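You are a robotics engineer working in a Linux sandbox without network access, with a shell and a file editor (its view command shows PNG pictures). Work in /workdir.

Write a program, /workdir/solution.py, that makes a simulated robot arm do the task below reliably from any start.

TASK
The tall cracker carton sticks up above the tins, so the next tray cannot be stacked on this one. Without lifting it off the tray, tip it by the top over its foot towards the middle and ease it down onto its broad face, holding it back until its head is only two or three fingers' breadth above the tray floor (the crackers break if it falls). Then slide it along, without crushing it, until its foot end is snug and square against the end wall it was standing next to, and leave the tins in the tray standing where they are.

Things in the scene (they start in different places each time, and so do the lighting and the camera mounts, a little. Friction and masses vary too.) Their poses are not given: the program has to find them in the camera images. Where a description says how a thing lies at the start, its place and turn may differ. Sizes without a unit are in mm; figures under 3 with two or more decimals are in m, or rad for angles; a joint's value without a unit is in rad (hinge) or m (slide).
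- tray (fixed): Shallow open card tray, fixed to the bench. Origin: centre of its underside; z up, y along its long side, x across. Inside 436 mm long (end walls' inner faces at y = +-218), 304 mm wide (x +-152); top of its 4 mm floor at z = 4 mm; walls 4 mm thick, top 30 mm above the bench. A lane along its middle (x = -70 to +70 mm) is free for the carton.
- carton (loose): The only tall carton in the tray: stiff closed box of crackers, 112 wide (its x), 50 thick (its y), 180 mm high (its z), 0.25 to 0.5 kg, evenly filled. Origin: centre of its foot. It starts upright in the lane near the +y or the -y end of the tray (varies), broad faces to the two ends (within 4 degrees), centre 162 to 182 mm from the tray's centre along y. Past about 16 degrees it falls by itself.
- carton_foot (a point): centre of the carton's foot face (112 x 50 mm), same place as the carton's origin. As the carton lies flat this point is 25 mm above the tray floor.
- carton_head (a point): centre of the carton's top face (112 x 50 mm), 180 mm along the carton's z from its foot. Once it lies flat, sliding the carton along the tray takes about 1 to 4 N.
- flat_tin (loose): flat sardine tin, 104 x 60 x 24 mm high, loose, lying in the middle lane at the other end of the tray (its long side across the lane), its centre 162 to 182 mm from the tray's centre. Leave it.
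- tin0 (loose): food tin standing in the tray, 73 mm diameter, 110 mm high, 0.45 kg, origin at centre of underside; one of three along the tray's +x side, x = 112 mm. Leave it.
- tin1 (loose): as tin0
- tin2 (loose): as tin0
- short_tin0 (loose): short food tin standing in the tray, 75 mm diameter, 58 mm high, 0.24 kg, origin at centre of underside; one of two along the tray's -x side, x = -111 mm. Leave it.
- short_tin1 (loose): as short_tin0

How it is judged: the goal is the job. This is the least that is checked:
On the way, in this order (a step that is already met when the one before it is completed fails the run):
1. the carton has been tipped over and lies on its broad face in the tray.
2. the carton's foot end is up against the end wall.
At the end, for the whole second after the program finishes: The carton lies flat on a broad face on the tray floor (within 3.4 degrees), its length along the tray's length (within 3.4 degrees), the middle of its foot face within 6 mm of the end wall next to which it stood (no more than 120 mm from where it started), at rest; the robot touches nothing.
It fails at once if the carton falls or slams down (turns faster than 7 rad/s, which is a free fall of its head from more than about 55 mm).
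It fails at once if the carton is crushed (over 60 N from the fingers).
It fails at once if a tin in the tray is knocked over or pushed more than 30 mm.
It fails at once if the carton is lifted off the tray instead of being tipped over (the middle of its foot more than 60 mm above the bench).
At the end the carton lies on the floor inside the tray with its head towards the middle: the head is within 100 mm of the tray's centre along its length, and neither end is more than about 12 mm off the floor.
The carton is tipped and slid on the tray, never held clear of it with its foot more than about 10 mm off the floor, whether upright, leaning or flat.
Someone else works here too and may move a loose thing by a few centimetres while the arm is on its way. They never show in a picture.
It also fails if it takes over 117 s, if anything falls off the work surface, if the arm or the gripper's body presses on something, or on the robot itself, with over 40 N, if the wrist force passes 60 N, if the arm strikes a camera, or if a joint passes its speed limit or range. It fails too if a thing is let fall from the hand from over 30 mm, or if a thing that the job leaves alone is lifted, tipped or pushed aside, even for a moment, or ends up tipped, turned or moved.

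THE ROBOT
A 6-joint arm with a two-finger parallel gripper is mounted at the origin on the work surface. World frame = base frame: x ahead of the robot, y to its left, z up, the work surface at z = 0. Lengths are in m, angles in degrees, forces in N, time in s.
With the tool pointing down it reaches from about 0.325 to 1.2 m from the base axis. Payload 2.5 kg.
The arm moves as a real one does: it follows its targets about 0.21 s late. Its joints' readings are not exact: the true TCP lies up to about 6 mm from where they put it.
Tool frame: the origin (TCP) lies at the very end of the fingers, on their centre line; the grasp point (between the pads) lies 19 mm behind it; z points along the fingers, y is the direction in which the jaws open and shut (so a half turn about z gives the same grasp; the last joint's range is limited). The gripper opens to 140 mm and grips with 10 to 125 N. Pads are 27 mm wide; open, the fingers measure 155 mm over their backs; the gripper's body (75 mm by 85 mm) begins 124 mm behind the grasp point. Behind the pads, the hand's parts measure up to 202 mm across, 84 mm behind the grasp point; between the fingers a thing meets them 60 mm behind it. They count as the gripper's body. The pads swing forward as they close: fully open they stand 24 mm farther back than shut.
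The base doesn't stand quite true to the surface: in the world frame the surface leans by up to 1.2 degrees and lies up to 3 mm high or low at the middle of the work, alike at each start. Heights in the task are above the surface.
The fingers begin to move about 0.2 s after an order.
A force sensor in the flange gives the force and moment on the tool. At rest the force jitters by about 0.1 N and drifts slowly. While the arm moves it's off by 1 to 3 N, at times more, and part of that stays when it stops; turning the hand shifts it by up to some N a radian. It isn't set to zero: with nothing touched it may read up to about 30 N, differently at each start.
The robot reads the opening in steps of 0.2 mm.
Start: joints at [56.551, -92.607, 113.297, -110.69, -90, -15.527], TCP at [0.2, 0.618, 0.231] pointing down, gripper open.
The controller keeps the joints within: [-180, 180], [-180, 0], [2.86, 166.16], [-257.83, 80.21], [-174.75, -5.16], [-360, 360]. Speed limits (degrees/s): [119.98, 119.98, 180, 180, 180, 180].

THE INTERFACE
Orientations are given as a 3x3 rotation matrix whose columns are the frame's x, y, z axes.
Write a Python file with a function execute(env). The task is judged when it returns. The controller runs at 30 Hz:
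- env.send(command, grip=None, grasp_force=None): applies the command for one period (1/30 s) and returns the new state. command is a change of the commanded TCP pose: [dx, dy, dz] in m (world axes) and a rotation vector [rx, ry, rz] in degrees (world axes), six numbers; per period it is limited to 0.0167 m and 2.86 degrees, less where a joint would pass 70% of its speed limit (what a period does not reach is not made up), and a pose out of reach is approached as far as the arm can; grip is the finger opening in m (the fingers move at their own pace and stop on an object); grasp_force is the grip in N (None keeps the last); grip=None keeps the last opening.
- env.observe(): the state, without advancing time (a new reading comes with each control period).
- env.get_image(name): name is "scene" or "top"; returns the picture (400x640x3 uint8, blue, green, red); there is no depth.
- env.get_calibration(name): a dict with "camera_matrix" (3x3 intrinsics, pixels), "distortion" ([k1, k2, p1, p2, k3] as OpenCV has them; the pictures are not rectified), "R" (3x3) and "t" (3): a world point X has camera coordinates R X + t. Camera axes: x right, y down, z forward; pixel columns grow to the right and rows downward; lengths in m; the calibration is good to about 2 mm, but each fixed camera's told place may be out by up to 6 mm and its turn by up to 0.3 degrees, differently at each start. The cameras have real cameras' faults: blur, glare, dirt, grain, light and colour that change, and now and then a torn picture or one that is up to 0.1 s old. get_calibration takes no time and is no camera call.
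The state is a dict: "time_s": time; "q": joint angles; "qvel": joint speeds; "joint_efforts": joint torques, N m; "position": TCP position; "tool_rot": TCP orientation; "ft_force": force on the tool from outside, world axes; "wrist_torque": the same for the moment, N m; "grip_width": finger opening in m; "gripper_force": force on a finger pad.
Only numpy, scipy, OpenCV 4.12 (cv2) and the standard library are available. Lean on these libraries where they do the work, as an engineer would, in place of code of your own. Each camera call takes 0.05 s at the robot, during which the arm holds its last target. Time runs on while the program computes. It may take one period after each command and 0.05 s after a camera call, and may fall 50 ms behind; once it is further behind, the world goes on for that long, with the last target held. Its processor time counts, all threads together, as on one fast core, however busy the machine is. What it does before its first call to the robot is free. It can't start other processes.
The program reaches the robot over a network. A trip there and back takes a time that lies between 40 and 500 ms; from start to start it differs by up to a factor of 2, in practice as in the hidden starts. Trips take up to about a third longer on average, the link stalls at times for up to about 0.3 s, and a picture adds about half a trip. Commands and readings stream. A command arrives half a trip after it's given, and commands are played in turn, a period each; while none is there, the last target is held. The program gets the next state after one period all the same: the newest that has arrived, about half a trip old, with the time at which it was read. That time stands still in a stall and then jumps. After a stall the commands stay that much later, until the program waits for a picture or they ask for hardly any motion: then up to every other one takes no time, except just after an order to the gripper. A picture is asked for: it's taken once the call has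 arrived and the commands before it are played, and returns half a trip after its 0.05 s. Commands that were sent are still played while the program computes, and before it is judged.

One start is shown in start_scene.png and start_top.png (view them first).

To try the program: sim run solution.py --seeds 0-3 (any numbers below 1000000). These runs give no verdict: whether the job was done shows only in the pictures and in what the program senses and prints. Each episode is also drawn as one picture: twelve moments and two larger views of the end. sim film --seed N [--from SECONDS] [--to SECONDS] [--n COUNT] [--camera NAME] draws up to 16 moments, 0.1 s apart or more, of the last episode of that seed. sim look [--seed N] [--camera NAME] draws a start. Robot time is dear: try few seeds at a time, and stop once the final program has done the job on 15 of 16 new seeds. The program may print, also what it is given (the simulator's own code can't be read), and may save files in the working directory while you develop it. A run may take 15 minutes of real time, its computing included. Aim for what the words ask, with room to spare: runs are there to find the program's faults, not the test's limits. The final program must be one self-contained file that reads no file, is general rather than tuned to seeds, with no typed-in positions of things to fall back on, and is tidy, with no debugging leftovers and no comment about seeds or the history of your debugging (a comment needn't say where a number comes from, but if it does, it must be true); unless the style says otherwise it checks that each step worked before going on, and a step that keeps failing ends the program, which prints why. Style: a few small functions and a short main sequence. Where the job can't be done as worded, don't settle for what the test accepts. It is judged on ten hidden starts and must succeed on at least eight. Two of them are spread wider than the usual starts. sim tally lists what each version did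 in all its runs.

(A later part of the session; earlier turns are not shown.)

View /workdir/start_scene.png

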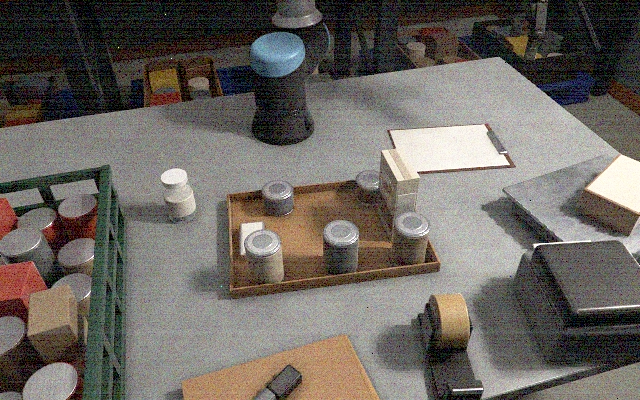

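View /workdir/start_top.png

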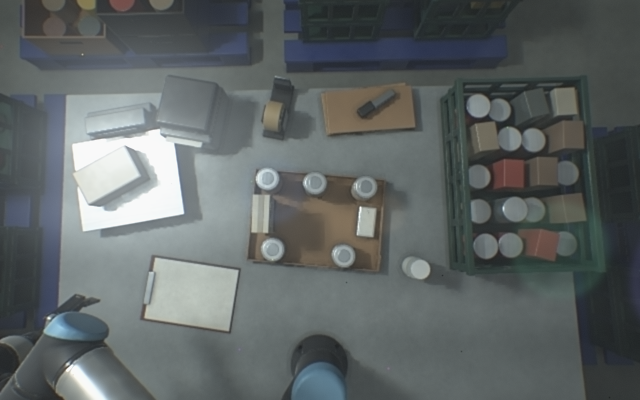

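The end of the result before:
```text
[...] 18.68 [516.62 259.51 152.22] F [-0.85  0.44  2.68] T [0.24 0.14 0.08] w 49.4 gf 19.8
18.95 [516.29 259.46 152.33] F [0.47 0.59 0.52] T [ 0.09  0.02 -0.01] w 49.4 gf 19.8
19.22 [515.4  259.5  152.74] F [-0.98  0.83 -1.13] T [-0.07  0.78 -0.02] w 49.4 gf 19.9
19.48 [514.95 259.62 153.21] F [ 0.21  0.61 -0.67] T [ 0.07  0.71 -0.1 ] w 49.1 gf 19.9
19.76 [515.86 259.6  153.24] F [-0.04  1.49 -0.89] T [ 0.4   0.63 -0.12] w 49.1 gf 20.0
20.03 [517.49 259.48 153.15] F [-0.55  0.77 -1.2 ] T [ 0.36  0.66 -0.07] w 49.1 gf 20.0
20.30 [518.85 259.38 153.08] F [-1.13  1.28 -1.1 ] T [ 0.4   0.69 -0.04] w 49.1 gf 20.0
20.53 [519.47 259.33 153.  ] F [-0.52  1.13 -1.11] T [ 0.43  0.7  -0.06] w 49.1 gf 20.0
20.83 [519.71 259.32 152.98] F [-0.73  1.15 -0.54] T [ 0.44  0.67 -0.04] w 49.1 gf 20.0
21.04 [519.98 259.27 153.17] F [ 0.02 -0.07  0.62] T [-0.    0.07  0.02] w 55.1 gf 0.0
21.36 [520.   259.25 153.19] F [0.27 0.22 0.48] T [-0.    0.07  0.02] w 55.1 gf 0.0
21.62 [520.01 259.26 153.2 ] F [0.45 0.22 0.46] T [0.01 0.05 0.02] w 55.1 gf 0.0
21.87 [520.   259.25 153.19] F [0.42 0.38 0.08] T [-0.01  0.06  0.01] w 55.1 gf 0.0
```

```bash
cd /workdir; cat > dist.py <<'E'

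_take=take_hold; _survey=survey
def take_hold(arm,park):
    global survey
    res=_survey(arm.env); tray,c,tr=res
    arm.move(park); arm.move(tray.point(*c[:2],TRAVEL_Z),arm.pointing_down(tray.facing(c)))
    arm.reach(tray.point(*c[:2],GRASP_Z)); pinch(arm)
    arm.move(arm.pos+0.002*UP)
    g=tray.point(-np.sign(c[0])*0.012,c[1]-np.sign(c[1])*0.035,GRASP_Z+0.002)
    arm.move(g,arm.pointing_down(tray.facing([0,0,-np.sign(c[2])*0.07])),speed=0.04); arm.move(arm.pos-0.0015*UP)
    arm.set_jaws(FULL_OPEN); arm.move(np.r_[arm.pos[:2],TRAVEL_Z])
    survey=lambda env:res
    return _take(arm,arm.pos)
E
cat solution.py dist.py wrap.py > dev2.py; sim run dev2.py --seeds 21-22
cat > rel.py <<'E'
import pickle,sys,numpy as np
from scipy.spatial.transform import Rotation as R
for f in sys.argv[1:]:
    d=pickle.load(open(f,'rb'));L=[s for c,g,s in d['log'] if s['tool_rot'][2,2]>-0.8 and s['grip_width']>.119]
    if not L: continue
    z=min(s['position'][2] for s in L);L=[s for s in L if s['position'][2]<z+.0045];p0=L[0]['position']
    on=[s for s in L if s['gripper_force']>.1]
    print(f[-10:],'lowest tcp %.1f'%(z*1e3),'pad load %.1f'%L[0]['gripper_force'],'carried for %.1f mm of %.1f'%(np.linalg.norm((on[-1]['position']-p0)[:2])*1e3,np.linalg.norm((L[-1]['position']-p0)[:2])*1e3))
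E
python3 rel.py data/r_*.pkl
```

```text
seed 21: ran (99.12 s, 2.62 s of it while the program computed)
  peaks (forces smoothed over 0.04 s; joint_speed as a share of its limit): {'wrist_N': 28.69, 'joint_speed': 0.45}
  printed:
    17.8 Upright at x 8 mm, y 183 mm, turned -3.4 deg
    23.0 The carton has moved to x -11 mm, y 147 mm, turned 4.4 deg
    42.3 Squared up at x -0 mm, y 164 mm, turned -2.6 deg
    54.1 Head lowered on the finger
    68.9 Lying at x -2 mm, y 48 mm, turned -0.6 deg
    88.3 Wall felt
    97.5 Pushed to x -1 mm, y 130 mm, turned -1.0 deg, gap -2 mm
    97.5 Done
    97.5 /workdir/data/r_21730566.pkl
seed 22: ran (101.58 s, 2.6 s of it while the program computed)
  peaks (forces smoothed over 0.04 s; joint_speed as a share of its limit): {'wrist_N': 23.71, 'joint_speed': 0.46}
  printed:
    18.1 Upright at x 6 mm, y 182 mm, turned 2.8 deg
    23.4 The carton has moved to x -13 mm, y 147 mm, turned -4.1 deg
    42.3 Squared up at x 3 mm, y 159 mm, turned -1.1 deg
    54.0 Head lowered on the finger
    69.1 Lying at x -2 mm, y 46 mm, turned -0.7 deg
    90.5 Wall felt
    100.0 Pushed to x -1 mm, y 128 mm, turned -1.1 deg, gap 0 mm
    100.0 Done
    100.0 /workdir/data/r_21731895.pkl
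seed 21 drawn, picture: /workdir/pics/film_39_21.png
seed 22 drawn, picture: /workdir/pics/film_39_22.png
2 run
405101.pkl lowest tcp 33.1 pad load 1.0 carried for 1.3 mm of 1.3
546602.pkl lowest tcp 34.4 pad load 1.1 carried for 21.3 mm of 35.1
547928.pkl lowest tcp 32.2 pad load 1.1 carried for 18.7 mm of 35.2
548685.pkl lowest tcp 32.7 pad load 1.1 carried for 21.9 mm of 35.2
551540.pkl lowest tcp 32.3 pad load 1.1 carried for 19.6 mm of 35.2
651441.pkl lowest tcp 33.5 pad load 1.0 carried for 17.4 mm of 35.2
655572.pkl lowest tcp 33.0 pad load 0.9 carried for 18.5 mm of 35.1
942056.pkl lowest tcp 41.8 pad load 1.1 carried for 23.1 mm of 36.0
946031.pkl lowest tcp 42.0 pad load 1.0 carried for 23.0 mm of 36.0
947531.pkl lowest tcp 41.8 pad load 1.1 carried for 19.8 mm of 36.0
949431.pkl lowest tcp 41.9 pad load 0.9 carried for 19.4 mm of 36.2
049253.pkl lowest tcp 41.9 pad load 1.1 carried for 16.3 mm of 36.2
337409.pkl lowest tcp 41.9 pad load 0.6 carried for 18.3 mm of 36.1
338723.pkl lowest tcp 41.9 pad load 1.1 carried for 18.0 mm of 36.0
338859.pkl lowest tcp 41.9 pad load 0.7 carried for 17.5 mm of 35.9
345175.pkl lowest tcp 41.9 pad load 0.7 carried for 17.4 mm of 36.2
441184.pkl lowest tcp 41.9 pad load 0.8 carried for 19.8 mm of 36.2
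441527.pkl lowest tcp 41.9 pad load 1.1 carried for 18.3 mm of 35.8
563943.pkl lowest tcp 42.0 pad load 0.8 carried for 20.2 mm of 35.8
564183.pkl lowest tcp 41.9 pad load 1.1 carried for 16.8 mm of 36.1
567603.pkl lowest tcp 41.9 pad load 0.9 carried for 18.6 mm of 36.0
572102.pkl lowest tcp 41.9 pad load 0.8 carried for 17.5 mm of 36.1
730566.pkl lowest tcp 41.9 pad load 1.1 carried for 22.4 mm of 36.0
731895.pkl lowest tcp 42.0 pad load 0.7 carried for 21.5 mm of 36.0
```

```bash
cd /workdir; sed -i 's/^The hand pinches the carton.s top to square it in the lane, tips it in loosened jaws, lowers$/The hand pinches the carton'"'"'s top to turn it square in the lane, tips it in loosened jaws, lowers/' solution.py; sed -n '1,45p;150,470p' solution.py; python3 -m pyflakes solution.py 2>&1 | head -3
```

```bash
cd /workdir; sim run solution.py --seeds 100-107 | grep -v "^  printed"
```

```text
"""Lays the tall cracker carton down in its tray and slides it against the end wall.

The tray and the carton are found by fitting their box edges to both cameras' pictures.
The hand pinches the carton's top to turn it square in the lane, tips it in loosened jaws, lowers
its head on the sloping front pad, draws the pad away, and pushes the carton home by feel.

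Planar poses are (x, y, yaw). The carton's is that of its centre in the tray's frame.
Units: m, rad, N, s.
"""
import itertools

import cv2
import numpy as np
from scipy.optimize import minimize
from scipy.spatial.transform import Rotation

TRAY = np.array([0.312, 0.444, 0.030])       # outside size
WALL_Y, FLOOR_Z, TIN_HEIGHT = 0.218, 0.004, 0.110
WIDTH, THICK, LENGTH = 0.112, 0.050, 0.180   # the carton
UPRIGHT = np.array([WIDTH, THICK, LENGTH])
LYING = np.array([WIDTH, LENGTH, THICK])

RATE = 30
UP = np.array([0.0, 0.0, 1.0])
FULL_OPEN, PAD_WIDTH, PAD_SWING = 0.140, 0.027, 0.024

GRIP_FORCE = 20
TRAVEL_Z = 0.26              # clears the upright carton
OVERLAP = 0.030              # how far the pads reach past the carton's head
GRASP_Z = FLOOR_Z + LENGTH - OVERLAP - 0.002
ROCK = 0.035                 # sideways tilt of the carton while it is dragged upright
SLACK = 0.005                # play of the carton in the loosened jaws
HAND_TILT = np.radians(42)   # the hand follows the carton up to about this tilt
PUSH_Z = 0.035               # above the flat tin, below the top of the lying carton
PUSH_OPENING = 0.040
STANDOFF = 0.040             # how far behind the head the fingers come down
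PUSH_RISE = 0.025            # steeper than the bench can lean, so the pads never wedge the carton down

TRAY_SCORE, CARTON_SCORE, TRACK_SCORE = 0.30, 0.38, 0.50   # least scores that count as seen
LAST_PUSH_TIME, LAST_LOOK_TIME = 90, 102                   # begun later, these would overrun the time allowed


class Failure(Exception):
    """A step did not work; the message says why."""

def fit_tray(view, guess):
    edges = view.box_edges(TRAY, 0, guess, outline_only=True)
    return best_pose(lambda poses: view.edge_score(edges, poses, colour_only=True),
                     guess, (0.028, 0.028, 0.045), (0.004, 0.004, 0.015))


class Tray:
    """The tray's pose as each camera sees it, which absorbs that camera's error; the arm goes by their mean."""

    def __init__(self, views):
        guess = rough_tray(views)
        poses, scores = zip(*(fit_tray(view, guess) for view in views))
        self.seen = {view.name: pose for view, pose in zip(views, poses)}
        self.pose = np.mean(poses, axis=0)
        self.found = np.mean(scores) > TRAY_SCORE and np.all(np.ptp(poses, axis=0) < (0.025, 0.025, 0.04))
        self.across, self.along = place(np.eye(3)[:2], [0, 0, self.pose[2]])[0]

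    def point(self, x, y, z):
        return place([x, y, z], self.pose)[0, 0]

    def facing(self, carton):
        """The direction in which the upright carton's broad faces look."""
        return Rotation.from_euler("z", carton[2]).apply(self.along)


def fit_carton(views, tray, size, guess):
    """The carton's pose near a guess, from all the views together, and its score."""
    frames = [tray.seen[view.name] for view in views]
    edges = [view.box_edges(size, FLOOR_Z, compose(frame, guess)[0]) for view, frame in zip(views, frames)]

    def score(poses):
        return np.mean([view.edge_score(segments, compose(frame, poses))
                        for view, frame, segments in zip(views, frames, edges)], axis=0)
    return best_pose(score, guess, (0.048, 0.048, 0.14), (0.004, 0.004, 0.07))


class Tracker:
    """Finds the upright carton again from the side, by the look its upper part had before the hand came near."""

    def __init__(self, view, tray, carton):
        self.camera, self.frame = view.name, tray.seen[view.name]
        x, y, z = np.mgrid[-0.5:0.5:39j, -0.5:0.5:21j, 0.6:1:29j].reshape(3, -1)
        eye = view.eye_from(compose(self.frame, carton)[0])
        facing = (z == 1) | (x == np.sign(eye[0]) / 2) | ((y == np.sign(eye[1]) / 2) & (abs(eye[1]) > 0.2))
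        points = np.column_stack([x, y, z])[facing] * UPRIGHT + FLOOR_Z * UP
        features = self.features(view, points, carton)[0]
        clearest = np.argsort(np.linalg.norm(features, axis=1))[-600:]
        self.points, self.reference = points[clearest], features[clearest]

    def features(self, view, points, poses):
        pixels = view.project(place(points, compose(self.frame, poses)))
        gradient = cv2.remap(view.grey_gradient, pixels, None, cv2.INTER_LINEAR)
        return gradient / (np.hypot(*cv2.split(gradient))[..., None] + 0.02)

    def locate(self, env, guess):
        def likeness(poses):
            return np.tensordot(self.features(view, self.points, poses), self.reference) / np.sum(self.reference ** 2)

        for _ in range(2):
            view = View(env, self.camera)
            carton, score = best_pose(likeness, guess, (0.048, 0.048, 0.14), (0.004, 0.004, 0.07))
            if score > TRACK_SCORE:
                return carton
        raise Failure("lost sight of the upright carton")


def look(env):
    return [View(env, "top"), View(env, "scene")]


def survey(env):
    """Finds the tray and the upright carton at one of its ends, and learns the carton's look."""
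    for _ in range(3):
        views = look(env)
        tray = Tray(views)
        ends = [fit_carton(views, tray, UPRIGHT, (0, end * (WALL_Y - THICK), 0)) for end in (-1, 1)]
        carton, score = max(ends, key=lambda fit: fit[1])
        if tray.found and score > CARTON_SCORE:
            return tray, carton, Tracker(views[1], tray, carton)
    raise Failure("cannot find the tray and the upright carton in the pictures")


def find_lying(env, tray, guess):
    for _ in range(2):
        carton, score = fit_carton(look(env), tray, LYING, guess)
        if score > CARTON_SCORE:
            return carton
    raise Failure("the carton is not to be seen lying flat in the lane")


def wall_gap(lying):
    return WALL_Y - abs(lying[1]) - LENGTH / 2


def describe(carton):
    return f"x {carton[0] * 1000:.0f} mm, y {carton[1] * 1000:.0f} mm, turned {np.degrees(carton[2]):.1f} deg"


# ---------------------------------------------------------------- moving

def smooth(t):
    t = np.clip(t, 0, 1)
    return t * t * (3 - 2 * t)


class Arm:
    """Streams smooth Cartesian motions and keeps track of the commanded pose."""

    def __init__(self, env):
        self.env = env
        self.state = env.observe()
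        self.adopt_measured_pose()

    def adopt_measured_pose(self):
        self.pos = np.array(self.state["position"])
        self.rot = Rotation.from_matrix(self.state["tool_rot"])

    def step(self, pos, rot, opening=None):
        turn = (rot * self.rot.inv()).as_rotvec(degrees=True)
        self.state = self.env.send(np.r_[pos - self.pos, turn], opening, GRIP_FORCE)
        self.pos, self.rot = pos, rot

    def hold(self, seconds):
        """Stays put; returns the mean wrist force meanwhile."""
        forces = []
        for _ in range(round(seconds * RATE)):
            self.step(self.pos, self.rot)
            forces.append(self.state["ft_force"])
        return np.mean(forces, axis=0)

    def settle(self):
        """Waits for the readings to show the arm at rest at its target; tells whether they do."""
        for _ in range(20):
            self.hold(0.1)
            there = np.linalg.norm(self.state["position"] - self.pos) < 0.0015
            if there and np.abs(self.state["qvel"]).max() < 0.7:
                return True
        return False

    def follow(self, path, seconds, max_force=np.inf):
        """Plays path(0..1) -> (position, rotation[, opening]), starting and ending gently."""
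        rest = self.state["ft_force"]
        for t in np.linspace(0, 1, int(seconds * RATE) + 2)[1:]:
            self.step(*path(smooth(t)))
            if np.linalg.norm(self.state["ft_force"] - rest) > max_force:
                self.move(np.array(self.state["position"]))
                raise Failure("the hand met something in its way")

    def move(self, pos, rot=None, speed=0.25, max_force=np.inf):
        start, start_rot = self.pos, self.rot
        turn = ((start_rot if rot is None else rot) * start_rot.inv()).as_rotvec()
        seconds = max(np.linalg.norm(pos - start) / speed, np.linalg.norm(turn) / 0.7) + 0.3
        self.follow(lambda s: (start + s * (pos - start), Rotation.from_rotvec(s * turn) * start_rot),
                    seconds, max_force)

    def reach(self, pos, rot=None):
        """A move through free space, repeated if the controller cut it short."""
        rot = self.rot if rot is None else rot
        for _ in range(3):
            self.move(pos, rot)
            if self.settle():
                return
            self.adopt_measured_pose()
        raise Failure("the arm does not reach its target")

    def feel(self, direction, distance, speed, force):
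        """Creeps on until the resistance has grown by `force`; tells whether it has."""
        self.settle()
        rest = self.hold(0.3)
        for _ in range(int(distance / speed * RATE)):
            self.step(self.pos + direction * speed / RATE, self.rot)
            if (rest - self.state["ft_force"]) @ direction > force:
                return True
        return False

    def set_jaws(self, opening):
        """Orders an opening and returns the one at which the fingers come to rest."""
        self.step(self.pos, self.rot, opening)
        self.hold(1.0)
        for _ in range(12):
            before = self.state
            self.hold(0.2)
            fresh = self.state["time_s"] > before["time_s"]
            if fresh and abs(self.state["grip_width"] - before["grip_width"]) < 0.0005:
                break
        return self.state["grip_width"]

    def pointing_down(self, jaw_axis):
        """The nearer of the two downward orientations with the jaws along jaw_axis."""
        y = jaw_axis if jaw_axis @ self.rot.apply([0, 1, 0]) > 0 else -jaw_axis
        return Rotation.from_matrix(np.column_stack([np.cross(y, -UP), y, -UP]))


# ---------------------------------------------------------------- the job

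def approach(arm, tray, carton, tracker, z):
    """Goes to height z over the carton and looks again, following the carton if it has been moved."""
    for _ in range(3):
        arm.reach(tray.point(*carton[:2], z), arm.pointing_down(tray.facing(carton)))
        seen = tracker.locate(arm.env, carton)
        if np.all(np.abs(seen - carton) < (0.004, 0.004, 0.05)):
            return carton
        carton = seen
        print("The carton has moved to", describe(carton))
    raise Failure("the carton does not stay put")


def pinch(arm):
    """Closes slowly on the carton's broad faces."""
    wide = min(arm.state["grip_width"], THICK + 0.035)
    arm.follow(lambda s: (arm.pos, arm.rot, wide + s * (THICK - 0.010 - wide)), 1.8)
    width = arm.set_jaws(THICK - 0.015)
    if abs(width - THICK) > 0.006:
        raise Failure(f"the jaws closed to {width * 1000:.0f} mm, not on the carton")


def drag(arm, tray, carton, station):
    """Slides and turns the pinched carton on its trailing foot edge, where it cannot jam, and loosens the jaws."""
    start, start_rot, goal = arm.pos, arm.rot, tray.point(*station[:2], GRASP_Z)
    shift, distance = goal - start, np.linalg.norm(goal - start)
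    ahead = np.cross(tray.facing(carton), UP) * (1 if station[0] > carton[0] else -1)
    heel = np.r_[start[:2], FLOOR_Z] - ahead * WIDTH / 2
    lead = ahead * np.clip(shift @ ahead, 0, ROCK * TIN_HEIGHT)   # keeps the carton's side off the tins behind it
    sink = 0.0005 + 0.025 * distance                              # keeps the edge on the floor as the grip yields
    lag = ahead * sink * GRASP_Z / (WIDTH / 2)                    # what that yielding costs the foot in travel

    def path(s):
        rocked, slid = smooth(s / 0.4), smooth((s - 0.35) / 0.65)
        rock = Rotation.from_rotvec(np.cross(ahead, UP) * ROCK * rocked)
        turn = Rotation.from_euler("z", -carton[2] * slid)
        travel = lead * rocked + (shift + lag - lead) * slid - UP * sink * s
        return heel + rock.apply(start - heel) + travel, turn * rock * start_rot

    arm.follow(path, 2.0 + distance / 0.015, max_force=25)
    arm.set_jaws(THICK + SLACK)
    arm.move(goal, arm.pointing_down(tray.along), speed=0.02)


def square_up(arm, tray, carton, tracker):
    """Stands the carton square in the middle of the lane, with room to lie down, between loose jaws."""
    wall_room = np.clip(WALL_Y - abs(carton[1]), 0.030, 0.058)
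    station = np.array([0, np.sign(carton[1]) * (WALL_Y - wall_room), 0])
    for _ in range(2):
        pinch(arm)
        drag(arm, tray, carton, station)
        carton = tracker.locate(arm.env, station)
        print("Squared up at", describe(carton))
        if abs(carton[0]) < 0.006 and abs(carton[1] - station[1]) < 0.012:
            return station
        arm.set_jaws(THICK + 0.035)
        arm.reach(tray.point(*carton[:2], GRASP_Z), arm.pointing_down(tray.facing(carton)))
    raise Failure("cannot stand the carton in the middle of the lane")


def take_hold(arm, park):
    """Finds the carton and gets it ready to tip; starts over once if that fails."""
    for tries_left in (1, 0):
        tray, carton, tracker = survey(arm.env)
        print("Upright at", describe(carton))
        try:
            arm.move(park)
            arm.move(tray.point(*carton[:2], TRAVEL_Z), arm.pointing_down(tray.facing(carton)))
            for z in (FLOOR_Z + LENGTH + 0.025, GRASP_Z):
                carton = approach(arm, tray, carton, tracker, z)
            return tray, square_up(arm, tray, carton, tracker)
        except Failure as failure:
            arm.set_jaws(FULL_OPEN)
            arm.move(np.r_[arm.pos[:2], TRAVEL_Z])
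            if not tries_left:
                raise
            print("Starting over:", failure)
            arm.reach(park)


def lay_down(arm, tray, carton):
    """Tips the carton in loose jaws, lowers its head on the front pad and draws the pad from under it."""
    end = np.sign(carton[1])
    inward = -end * tray.along
    pivot = tray.point(*carton[:2], FLOOR_Z) + inward * THICK / 2
    hand_down = arm.rot
    last_tilt = np.arccos((OVERLAP * np.cos(HAND_TILT) + 0.019) / LENGTH)

    def cradle(s):
        """Keeps the head's front edge on the front pad; the jaws open as the carton outturns the hand."""
        tilt = s * last_tilt
        hand_tilt = HAND_TILT * np.tanh(tilt / HAND_TILT)
        lean = Rotation.from_rotvec(np.cross(UP, inward) * hand_tilt)
        askew = tilt - hand_tilt
        play = SLACK + 0.03 * smooth((tilt - 0.35) / 0.9)
        opening = THICK / np.cos(askew) + OVERLAP * np.tan(askew) + play
        setback = PAD_SWING * (opening / FULL_OPEN) ** 2.4
        head_edge = pivot + LENGTH * (np.sin(tilt) * inward + np.cos(tilt) * UP)
        return head_edge - lean.apply(inward * opening / 2 + UP * (OVERLAP + setback)), lean * hand_down, opening

    arm.follow(cradle, 8.0, max_force=20)
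    if arm.feel(-UP, 0.006, 0.002, 3.0):
        arm.move(arm.state["position"] + 0.003 * UP)
    held = arm.state["gripper_force"] > 0.1
    print("Head lowered on the finger" if held else "The head has left the finger early")
    arm.move(arm.pos + inward * (OVERLAP * np.sin(HAND_TILT) + 0.015), speed=0.012)
    arm.move(arm.pos + 0.015 * inward + 0.05 * UP, speed=0.08)
    arm.move(np.r_[arm.pos[:2], TRAVEL_Z], hand_down)
    return carton - [0, end * (THICK + LENGTH) / 2, 0]


def push_home(arm, tray, carton):
    """Pushes the head with both fingers side by side; tells whether the foot was felt to meet the wall."""
    end = np.sign(carton[1])
    push = end * tray.along + PUSH_RISE * UP
    x, y, _ = place([0, -end * ((LENGTH + PAD_WIDTH) / 2 + STANDOFF), 0], carton)[0, 0]
    arm.step(arm.pos, arm.rot, PUSH_OPENING)
    arm.reach(tray.point(x, y, TRAVEL_Z), arm.pointing_down(tray.across))
    arm.move(tray.point(x, y, PUSH_Z), speed=0.1, max_force=20)
    arm.settle()
    arm.move(arm.pos + push * (STANDOFF + wall_gap(carton) - 0.013), speed=0.03, max_force=25)
    felt = arm.feel(push, 0.032, 0.003, 8.0)
    arm.move(arm.pos - 0.015 * push, speed=0.03)
    arm.move(np.r_[arm.pos[:2], TRAVEL_Z])
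    return felt
```

```text
seed 100: ran (80.03 s, 1.64 s of it while the program computed)
  peaks (forces smoothed over 0.04 s; joint_speed as a share of its limit): {'wrist_N': 26.54, 'joint_speed': 0.37}
    Upright at x -2 mm, y -161 mm, turned -1.5 deg
    Squared up at x -1 mm, y -164 mm, turned -0.5 deg
    Head lowered on the finger
    Lying at x -2 mm, y -51 mm, turned -1.3 deg
    Wall felt
    Pushed to x -1 mm, y -126 mm, turned -0.7 deg, gap 2 mm
    Done
seed 101: ran (77.01 s, 1.74 s of it while the program computed)
  peaks (forces smoothed over 0.04 s; joint_speed as a share of its limit): {'wrist_N': 23.69, 'joint_speed': 0.37}
    Upright at x 8 mm, y -176 mm, turned -0.7 deg
    Squared up at x 1 mm, y -177 mm, turned 0.6 deg
    Head lowered on the finger
    Lying at x 1 mm, y -66 mm, turned -0.5 deg
    Wall felt
    Pushed to x -0 mm, y -128 mm, turned -0.2 deg, gap -0 mm
    Done
seed 102: ran (77.86 s, 1.9 s of it while the program computed)
  peaks (forces smoothed over 0.04 s; joint_speed as a share of its limit): {'wrist_N': 26.25, 'joint_speed': 0.4}
    Upright at x 11 mm, y -181 mm, turned -0.1 deg
    Squared up at x 1 mm, y -184 mm, turned 2.2 deg
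    Head lowered on the finger
    Lying at x 1 mm, y -69 mm, turned -1.0 deg
    Wall felt
    Pushed to x 1 mm, y -130 mm, turned 0.7 deg, gap -2 mm
    Done
seed 103: ran (87.79 s, 1.59 s of it while the program computed)
  peaks (forces smoothed over 0.04 s; joint_speed as a share of its limit): {'wrist_N': 19.0, 'joint_speed': 0.42}
    Upright at x 1 mm, y 168 mm, turned 1.8 deg
    Squared up at x 1 mm, y 173 mm, turned -6.9 deg
    Head lowered on the finger
    Lying at x 4 mm, y 54 mm, turned -0.0 deg
    Wall felt
    Pushed to x 4 mm, y 131 mm, turned -0.3 deg, gap -3 mm
    Done
seed 104: ran (80.54 s, 1.44 s of it while the program computed)
  peaks (forces smoothed over 0.04 s; joint_speed as a share of its limit): {'wrist_N': 26.25, 'joint_speed': 0.45}
    Upright at x -0 mm, y 176 mm, turned -0.2 deg
    Squared up at x 0 mm, y 176 mm, turned 1.9 deg
    Head lowered on the finger
    Lying at x -3 mm, y 63 mm, turned -0.0 deg
    Wall felt
    Pushed to x -2 mm, y 125 mm, turned -0.1 deg, gap 3 mm
    Done
seed 105: ran (83.45 s, 1.23 s of it while the program computed)
  peaks (forces smoothed over 0.04 s; joint_speed as a share of its limit): {'wrist_N': 30.6, 'joint_speed': 0.41}
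    Upright at x 8 mm, y -172 mm, turned -1.8 deg
    Squared up at x 2 mm, y -172 mm, turned -1.9 deg
    Head lowered on the finger
    Lying at x -2 mm, y -59 mm, turned -0.2 deg
    Wall felt
    Pushed to x -3 mm, y -124 mm, turned -0.5 deg, gap 4 mm
    Done
seed 106: ran (78.44 s, 1.43 s of it while the program computed)
  peaks (forces smoothed over 0.04 s; joint_speed as a share of its limit): {'wrist_N': 20.27, 'joint_speed': 0.44}
    Upright at x 9 mm, y 171 mm, turned -2.5 deg
    Squared up at x 1 mm, y 170 mm, turned 0.9 deg
    Head lowered on the finger
    Lying at x 1 mm, y 54 mm, turned -0.5 deg
    Wall felt
    Pushed to x 1 mm, y 132 mm, turned -0.2 deg, gap -4 mm
    Done
seed 107: ran (80.85 s, 2.01 s of it while the program computed)
  peaks (forces smoothed over 0.04 s; joint_speed as a share of its limit): {'wrist_N': 35.64, 'joint_speed': 0.43}
    Upright at x -7 mm, y -163 mm, turned 2.7 deg
    Squared up at x -1 mm, y -171 mm, turned -0.2 deg
    Head lowered on the finger
    Lying at x 1 mm, y -54 mm, turned 0.0 deg
    Wall felt
    Pushed to x 0 mm, y -126 mm, turned -0.2 deg, gap 2 mm
    Done
seed 100 drawn, picture: /workdir/pics/film_47_100.png
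seed 101 drawn, picture: /workdir/pics/film_47_101.png
seed 102 drawn, picture: /workdir/pics/film_47_102.png
seed 103 drawn, picture: /workdir/pics/film_47_103.png
seed 104 drawn, picture: /workdir/pics/film_47_104.png
seed 105 drawn, picture: /workdir/pics/film_47_105.png
seed 106 drawn, picture: /workdir/pics/film_47_106.png
seed 107 drawn, picture: /workdir/pics/film_47_107.png
8 run
```

```bash
cd /workdir; python3 - <<'E'
s=open('solution.py').read()
a='''        carton = tracker.locate(arm.env, station)
        print("Squared up at", describe(carton))
        if abs(carton[0]) < 0.006 and abs(carton[1] - station[1]) < 0.012:
            return station
        arm.set_jaws(THICK + 0.035)
        arm.reach(tray.point(*carton[:2], GRASP_Z), arm.pointing_down(tray.facing(carton)))
'''
b='''        off_x, off_y, _ = tracker.locate(arm.env, station) - station
        print(f"Squared up, {off_x * 1000:.0f} mm from the middle of the lane")
        if abs(off_x) < 0.006 and abs(off_y) < 0.015:
            return station
        arm.set_jaws(FULL_OPEN)   # with the fingers close by, the carton's turn cannot be seen well
        carton = approach(arm, tray, station, tracker, GRASP_Z)
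'''
assert a in s
open('solution.py','w').write(s.replace(a,b))
E
sim run solution.py --seeds 200-207 | grep -v "^  printed"
```

View /workdir/pics/film_47_107.png

```text
seed 200: ran (81.21 s, 1.67 s of it while the program computed)
  peaks (forces smoothed over 0.04 s; joint_speed as a share of its limit): {'wrist_N': 25.78, 'joint_speed': 0.39}
    Upright at x -3 mm, y 176 mm, turned -0.9 deg
    Squared up, -0 mm from the middle of the lane
    Head lowered on the finger
    Lying at x -3 mm, y 61 mm, turned -0.1 deg
    Wall felt
    Pushed to x -2 mm, y 129 mm, turned 0.6 deg, gap -1 mm
    Done
seed 201: ran (81.07 s, 1.65 s of it while the program computed)
  peaks (forces smoothed over 0.04 s; joint_speed as a share of its limit): {'wrist_N': 26.03, 'joint_speed': 0.34}
    Upright at x 3 mm, y 171 mm, turned 0.8 deg
    Squared up, 1 mm from the middle of the lane
    Head lowered on the finger
    Lying at x -2 mm, y 61 mm, turned 0.2 deg
    Wall felt
    Pushed to x -1 mm, y 125 mm, turned 0.3 deg, gap 3 mm
    Done
seed 202: ran (72.09 s, 1.52 s of it while the program computed)
  peaks (forces smoothed over 0.04 s; joint_speed as a share of its limit): {'wrist_N': 27.59, 'joint_speed': 0.36}
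    Upright at x -2 mm, y -161 mm, turned 3.0 deg
    Squared up, -0 mm from the middle of the lane
    Head lowered on the finger
    Lying at x -1 mm, y -51 mm, turned -0.5 deg
    Wall felt
    Pushed to x -1 mm, y -125 mm, turned -0.5 deg, gap 3 mm
    Done
seed 203: ran (80.28 s, 1.51 s of it while the program computed)
  peaks (forces smoothed over 0.04 s; joint_speed as a share of its limit): {'wrist_N': 24.96, 'joint_speed': 0.45}
    Upright at x -3 mm, y 176 mm, turned -0.4 deg
    Squared up, -1 mm from the middle of the lane
    Head lowered on the finger
    Lying at x -5 mm, y 64 mm, turned 0.3 deg
    Wall felt
    Pushed to x -3 mm, y 124 mm, turned 0.2 deg, gap 4 mm
    Done
seed 204: ran (72.63 s, 1.57 s of it while the program computed)
  peaks (forces smoothed over 0.04 s; joint_speed as a share of its limit): {'wrist_N': 21.17, 'joint_speed': 0.48}
    Upright at x -4 mm, y 168 mm, turned -2.3 deg
    Squared up, 1 mm from the middle of the lane
    Head lowered on the finger
    Lying at x -3 mm, y 55 mm, turned -0.6 deg
    Wall felt
    Pushed to x -4 mm, y 129 mm, turned -0.1 deg, gap -1 mm
    Done
seed 205: ran (78.59 s, 1.62 s of it while the program computed)
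  peaks (forces smoothed over 0.04 s; joint_speed as a share of its limit): {'wrist_N': 36.4, 'joint_speed': 0.5}
    Upright at x -2 mm, y -162 mm, turned -5.3 deg
    Squared up, -1 mm from the middle of the lane
    Head lowered on the finger
    Lying at x -4 mm, y -51 mm, turned -1.7 deg
    Wall felt
    Pushed to x -4 mm, y -127 mm, turned -0.5 deg, gap 1 mm
    Done
seed 206: ran (76.41 s, 1.45 s of it while the program computed)
  peaks (forces smoothed over 0.04 s; joint_speed as a share of its limit): {'wrist_N': 22.38, 'joint_speed': 0.45}
    Upright at x -0 mm, y -163 mm, turned 2.0 deg
    Squared up, -0 mm from the middle of the lane
    Head lowered on the finger
    Lying at x -1 mm, y -52 mm, turned -0.6 deg
    Wall felt
    Pushed to x -1 mm, y -127 mm, turned 0.5 deg, gap 1 mm
    Done
seed 207: ran (73.58 s, 1.43 s of it while the program computed)
  peaks (forces smoothed over 0.04 s; joint_speed as a share of its limit): {'wrist_N': 26.95, 'joint_speed': 0.47}
    Upright at x 7 mm, y -162 mm, turned -1.1 deg
    Squared up, 1 mm from the middle of the lane
    Head lowered on the finger
    Lying at x -2 mm, y -50 mm, turned -0.7 deg
    Wall felt
    Pushed to x -1 mm, y -129 mm, turned 0.3 deg, gap -1 mm
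    Done
seed 200 drawn, picture: /workdir/pics/film_55_200.png
seed 201 drawn, picture: /workdir/pics/film_55_201.png
seed 202 drawn, picture: /workdir/pics/film_55_202.png
seed 203 drawn, picture: /workdir/pics/film_55_203.png
seed 204 drawn, picture: /workdir/pics/film_55_204.png
seed 205 drawn, picture: /workdir/pics/film_55_205.png
seed 206 drawn, picture: /workdir/pics/film_55_206.png
seed 207 drawn, picture: /workdir/pics/film_55_207.png
8 run
```

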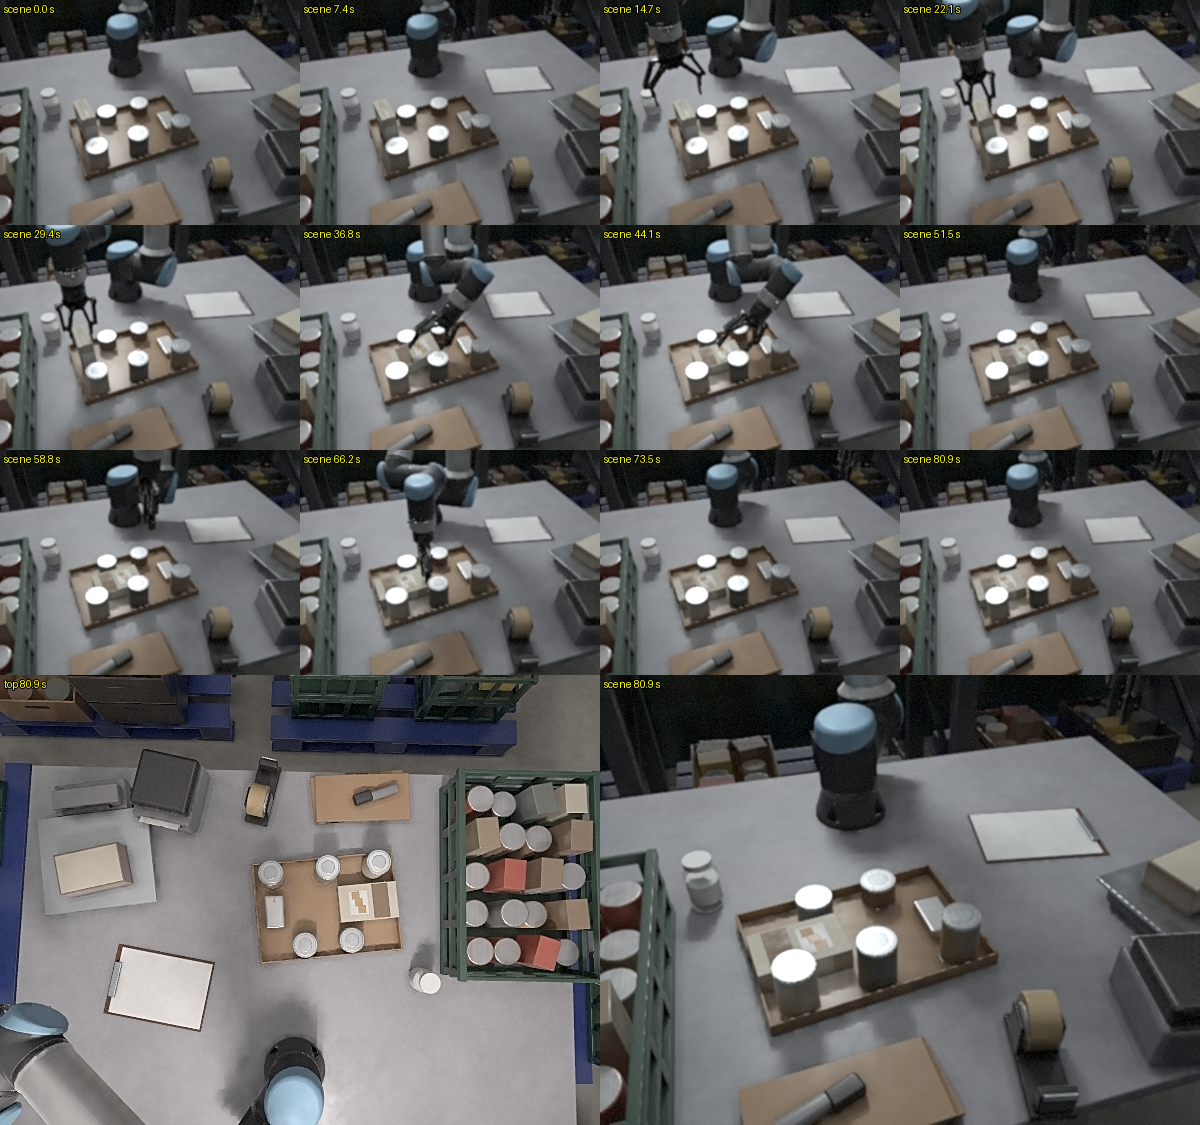

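```bash
cd /workdir; sim run solution.py --seeds 208-215 | grep -v "^  printed\|drawn"; python3 - <<'E'
import cv2,glob,numpy as np
T=[cv2.resize(cv2.imread(sorted(glob.glob(f'pics/film_*_{s}.png'))[-1])[805:1025,170:470],None,fx=1.55,fy=1.55,interpolation=cv2.INTER_CUBIC) for s in range(200,216)]
cv2.imwrite('z.png',np.vstack([np.hstack(T[i:i+4]) for i in range(0,16,4)]))
E
sim tally | tail -15
```

View /workdir/z.png

```text
seed 208: ran (79.43 s, 1.7 s of it while the program computed)
  peaks (forces smoothed over 0.04 s; joint_speed as a share of its limit): {'wrist_N': 24.31, 'joint_speed': 0.42}
    Upright at x -9 mm, y -185 mm, turned 0.3 deg
    Squared up, -3 mm from the middle of the lane
    Head lowered on the finger
    Lying at x -4 mm, y -70 mm, turned -0.6 deg
    Wall felt
    Pushed to x -3 mm, y -132 mm, turned -0.5 deg, gap -4 mm
    Done
seed 209: ran (79.8 s, 1.73 s of it while the program computed)
  peaks (forces smoothed over 0.04 s; joint_speed as a share of its limit): {'wrist_N': 27.68, 'joint_speed': 0.48}
    Upright at x -3 mm, y -171 mm, turned 1.4 deg
    Squared up, -0 mm from the middle of the lane
    Head lowered on the finger
    Lying at x -0 mm, y -59 mm, turned 0.7 deg
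    Wall felt
    Pushed to x -0 mm, y -124 mm, turned 0.6 deg, gap 4 mm
    Done
seed 210: ran (77.83 s, 1.77 s of it while the program computed)
  peaks (forces smoothed over 0.04 s; joint_speed as a share of its limit): {'wrist_N': 30.66, 'joint_speed': 0.48}
    Upright at x 9 mm, y -168 mm, turned -1.3 deg
    Squared up, 0 mm from the middle of the lane
    Head lowered on the finger
    Lying at x 1 mm, y -58 mm, turned -0.4 deg
    Wall felt
    Pushed to x -2 mm, y -127 mm, turned -0.5 deg, gap 1 mm
    Done
seed 211: ran (77.93 s, 1.55 s of it while the program computed)
  peaks (forces smoothed over 0.04 s; joint_speed as a share of its limit): {'wrist_N': 23.83, 'joint_speed': 0.34}
    Upright at x -1 mm, y 182 mm, turned -0.1 deg
    Squared up, -1 mm from the middle of the lane
    Head lowered on the finger
    Lying at x -2 mm, y 68 mm, turned 0.5 deg
    Wall felt
    Pushed to x -2 mm, y 127 mm, turned -0.0 deg, gap 1 mm
    Done
seed 212: ran (75.2 s, 1.62 s of it while the program computed)
  peaks (forces smoothed over 0.04 s; joint_speed as a share of its limit): {'wrist_N': 29.8, 'joint_speed': 0.39}
    Upright at x -1 mm, y -162 mm, turned 1.0 deg
    Squared up, -0 mm from the middle of the lane
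    Head lowered on the finger
    Lying at x -0 mm, y -50 mm, turned -1.8 deg
    Wall felt
    Pushed to x 1 mm, y -124 mm, turned -0.2 deg, gap 4 mm
    Done
seed 213: ran (77.39 s, 1.13 s of it while the program computed)
  peaks (forces smoothed over 0.04 s; joint_speed as a share of its limit): {'wrist_N': 24.55, 'joint_speed': 0.47}
    Upright at x 4 mm, y 178 mm, turned -4.3 deg
    Squared up, 1 mm from the middle of the lane
    Head lowered on the finger
    Lying at x -3 mm, y 64 mm, turned 0.2 deg
    Wall felt
    Pushed to x -1 mm, y 128 mm, turned -1.2 deg, gap -0 mm
    Done
seed 214: ran (77.87 s, 1.68 s of it while the program computed)
  peaks (forces smoothed over 0.04 s; joint_speed as a share of its limit): {'wrist_N': 36.3, 'joint_speed': 0.44}
    Upright at x 2 mm, y -169 mm, turned -3.3 deg
    Squared up, -1 mm from the middle of the lane
    Head lowered on the finger
    Lying at x 1 mm, y -60 mm, turned -1.7 deg
    Wall felt
    Pushed to x 1 mm, y -131 mm, turned -0.3 deg, gap -3 mm
    Done
seed 215: ran (75.66 s, 1.69 s of it while the program computed)
  peaks (forces smoothed over 0.04 s; joint_speed as a share of its limit): {'wrist_N': 17.0, 'joint_speed': 0.34}
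    Upright at x 4 mm, y 166 mm, turned 0.5 deg
    Squared up, 2 mm from the middle of the lane
    Head lowered on the finger
    Lying at x 2 mm, y 53 mm, turned -0.1 deg
    Wall felt
    Pushed to x 2 mm, y 130 mm, turned -0.3 deg, gap -2 mm
    Done
8 run
version 1, grab.py: 2 runs, on seeds 0-1; peak wrist force 0 N, highest fall 0 mm, largest shift of a thing to be left alone 0 mm
version 2, grab.py: 12 runs, on seeds 2-13; peak wrist force 0 N, highest fall 0 mm, largest shift of a thing to be left alone 0 mm
version 3, dev.py: 1 runs, on seeds 0; peak wrist force 46 N, highest fall 0 mm, largest shift of a thing to be left alone 0 mm
version 4, dev.py: 6 runs, on seeds 1-6; peak wrist force 31 N, highest fall 0 mm, largest shift of a thing to be left alone 0 mm
version 5, dev.py: 6 runs, on seeds 1,3,5,9,11-12; peak wrist force 30 N, highest fall 0 mm, largest shift of a thing to be left alone 0 mm
version 6, dev.py: 6 runs, on seeds 7-8,11-13,20; peak wrist force 28 N, highest fall 0 mm, largest shift of a thing to be left alone 0 mm
version 7, dev.py: 4 runs, on seeds 5,11,13,20; peak wrist force 28 N, highest fall 0 mm, largest shift of a thing to be left alone 0 mm
version 8, dev2.py: 2 runs, on seeds 21-22; peak wrist force 29 N, highest fall 0 mm, largest shift of a thing to be left alone 0 mm
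version 9, solution.py: 8 runs, on seeds 100-107; peak wrist force 36 N, highest fall 0 mm, largest shift of a thing to be left alone 0 mm
version 10, solution.py as it stands: 16 runs, on seeds 200-215; peak wrist force 36 N, highest fall 0 mm, largest shift of a thing to be left alone 0 mm
```

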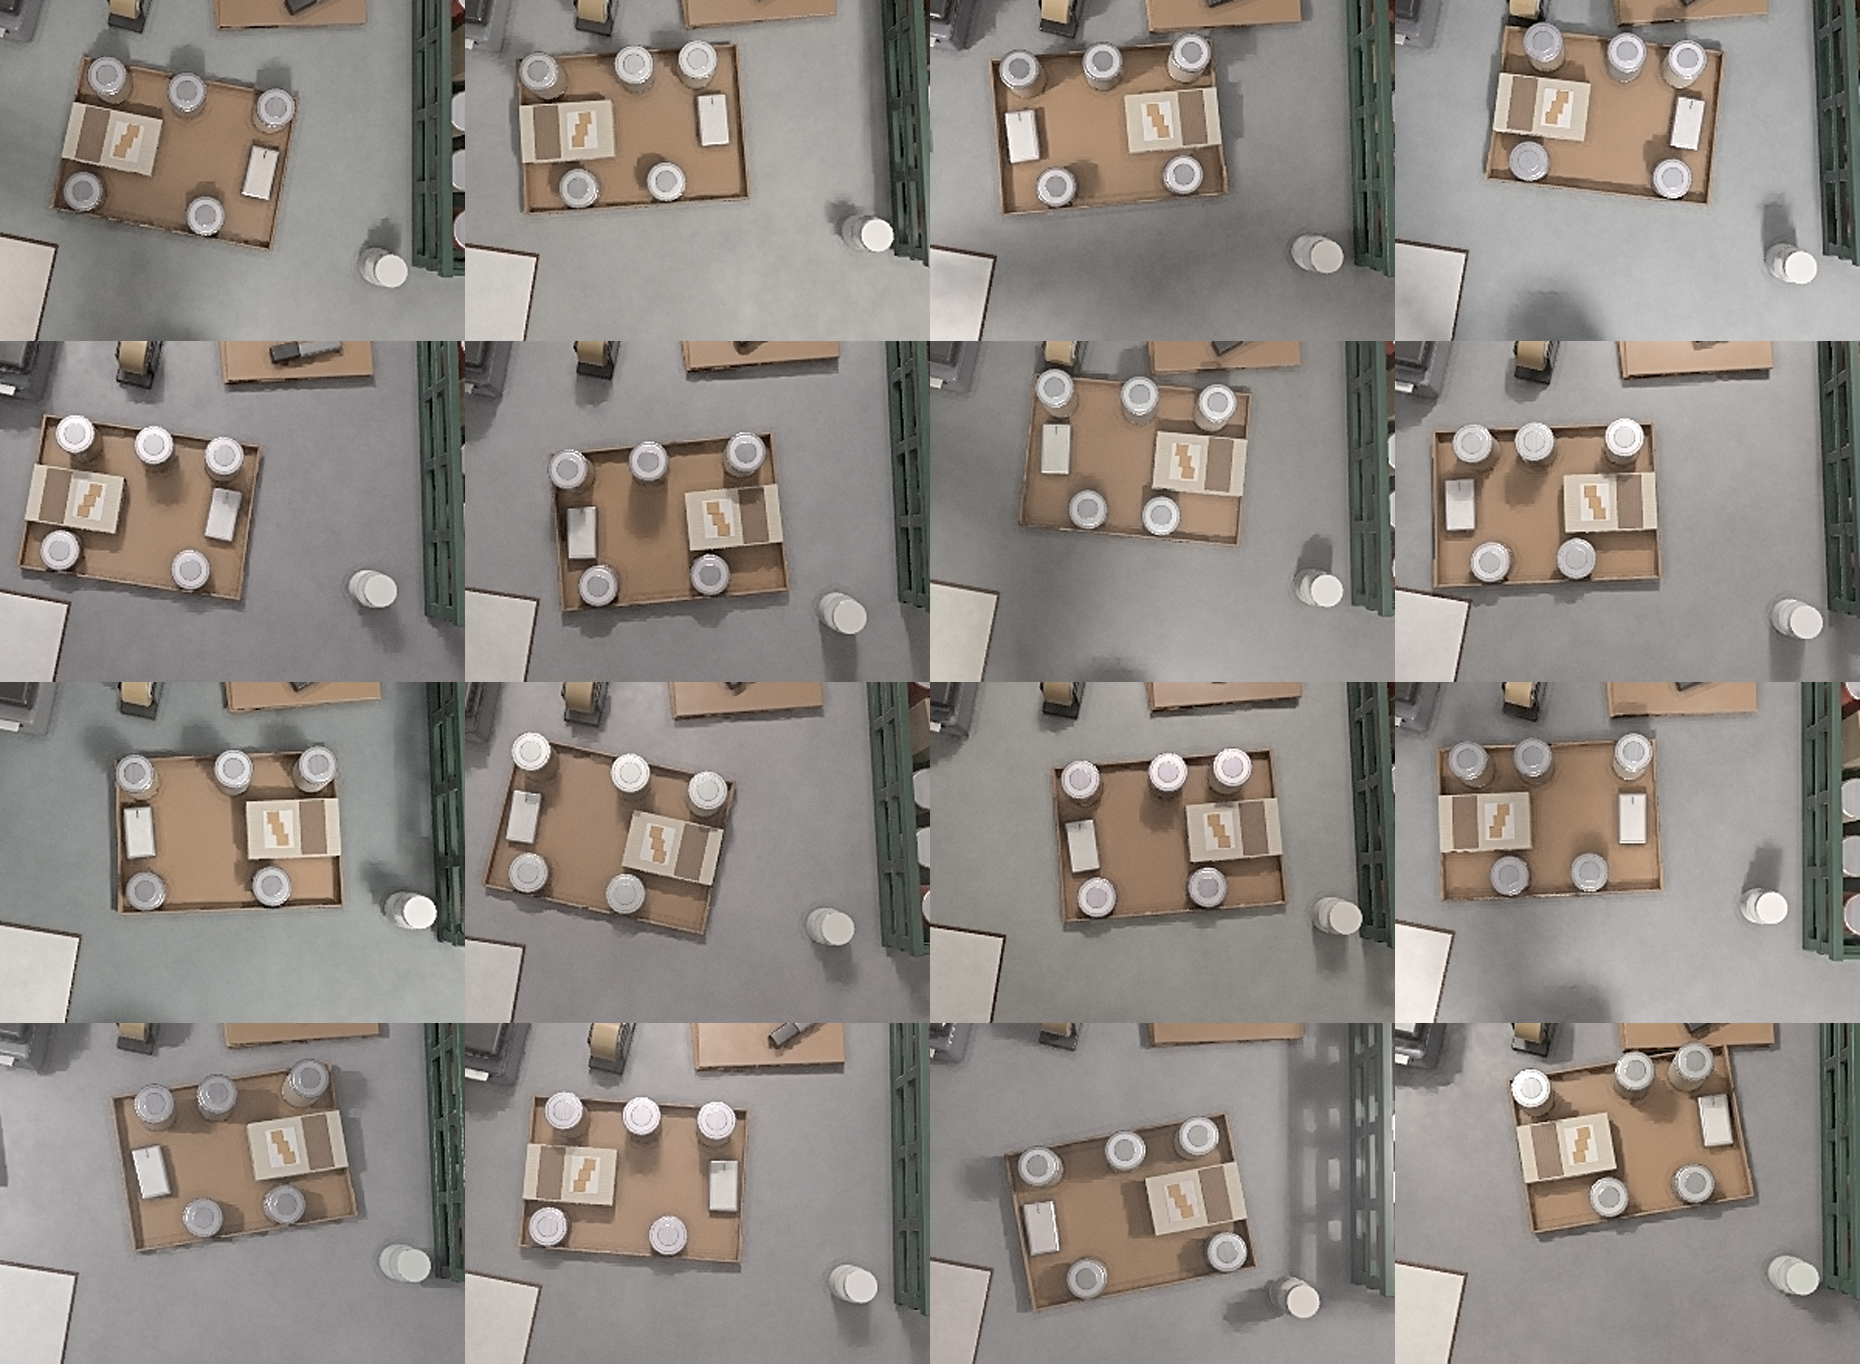

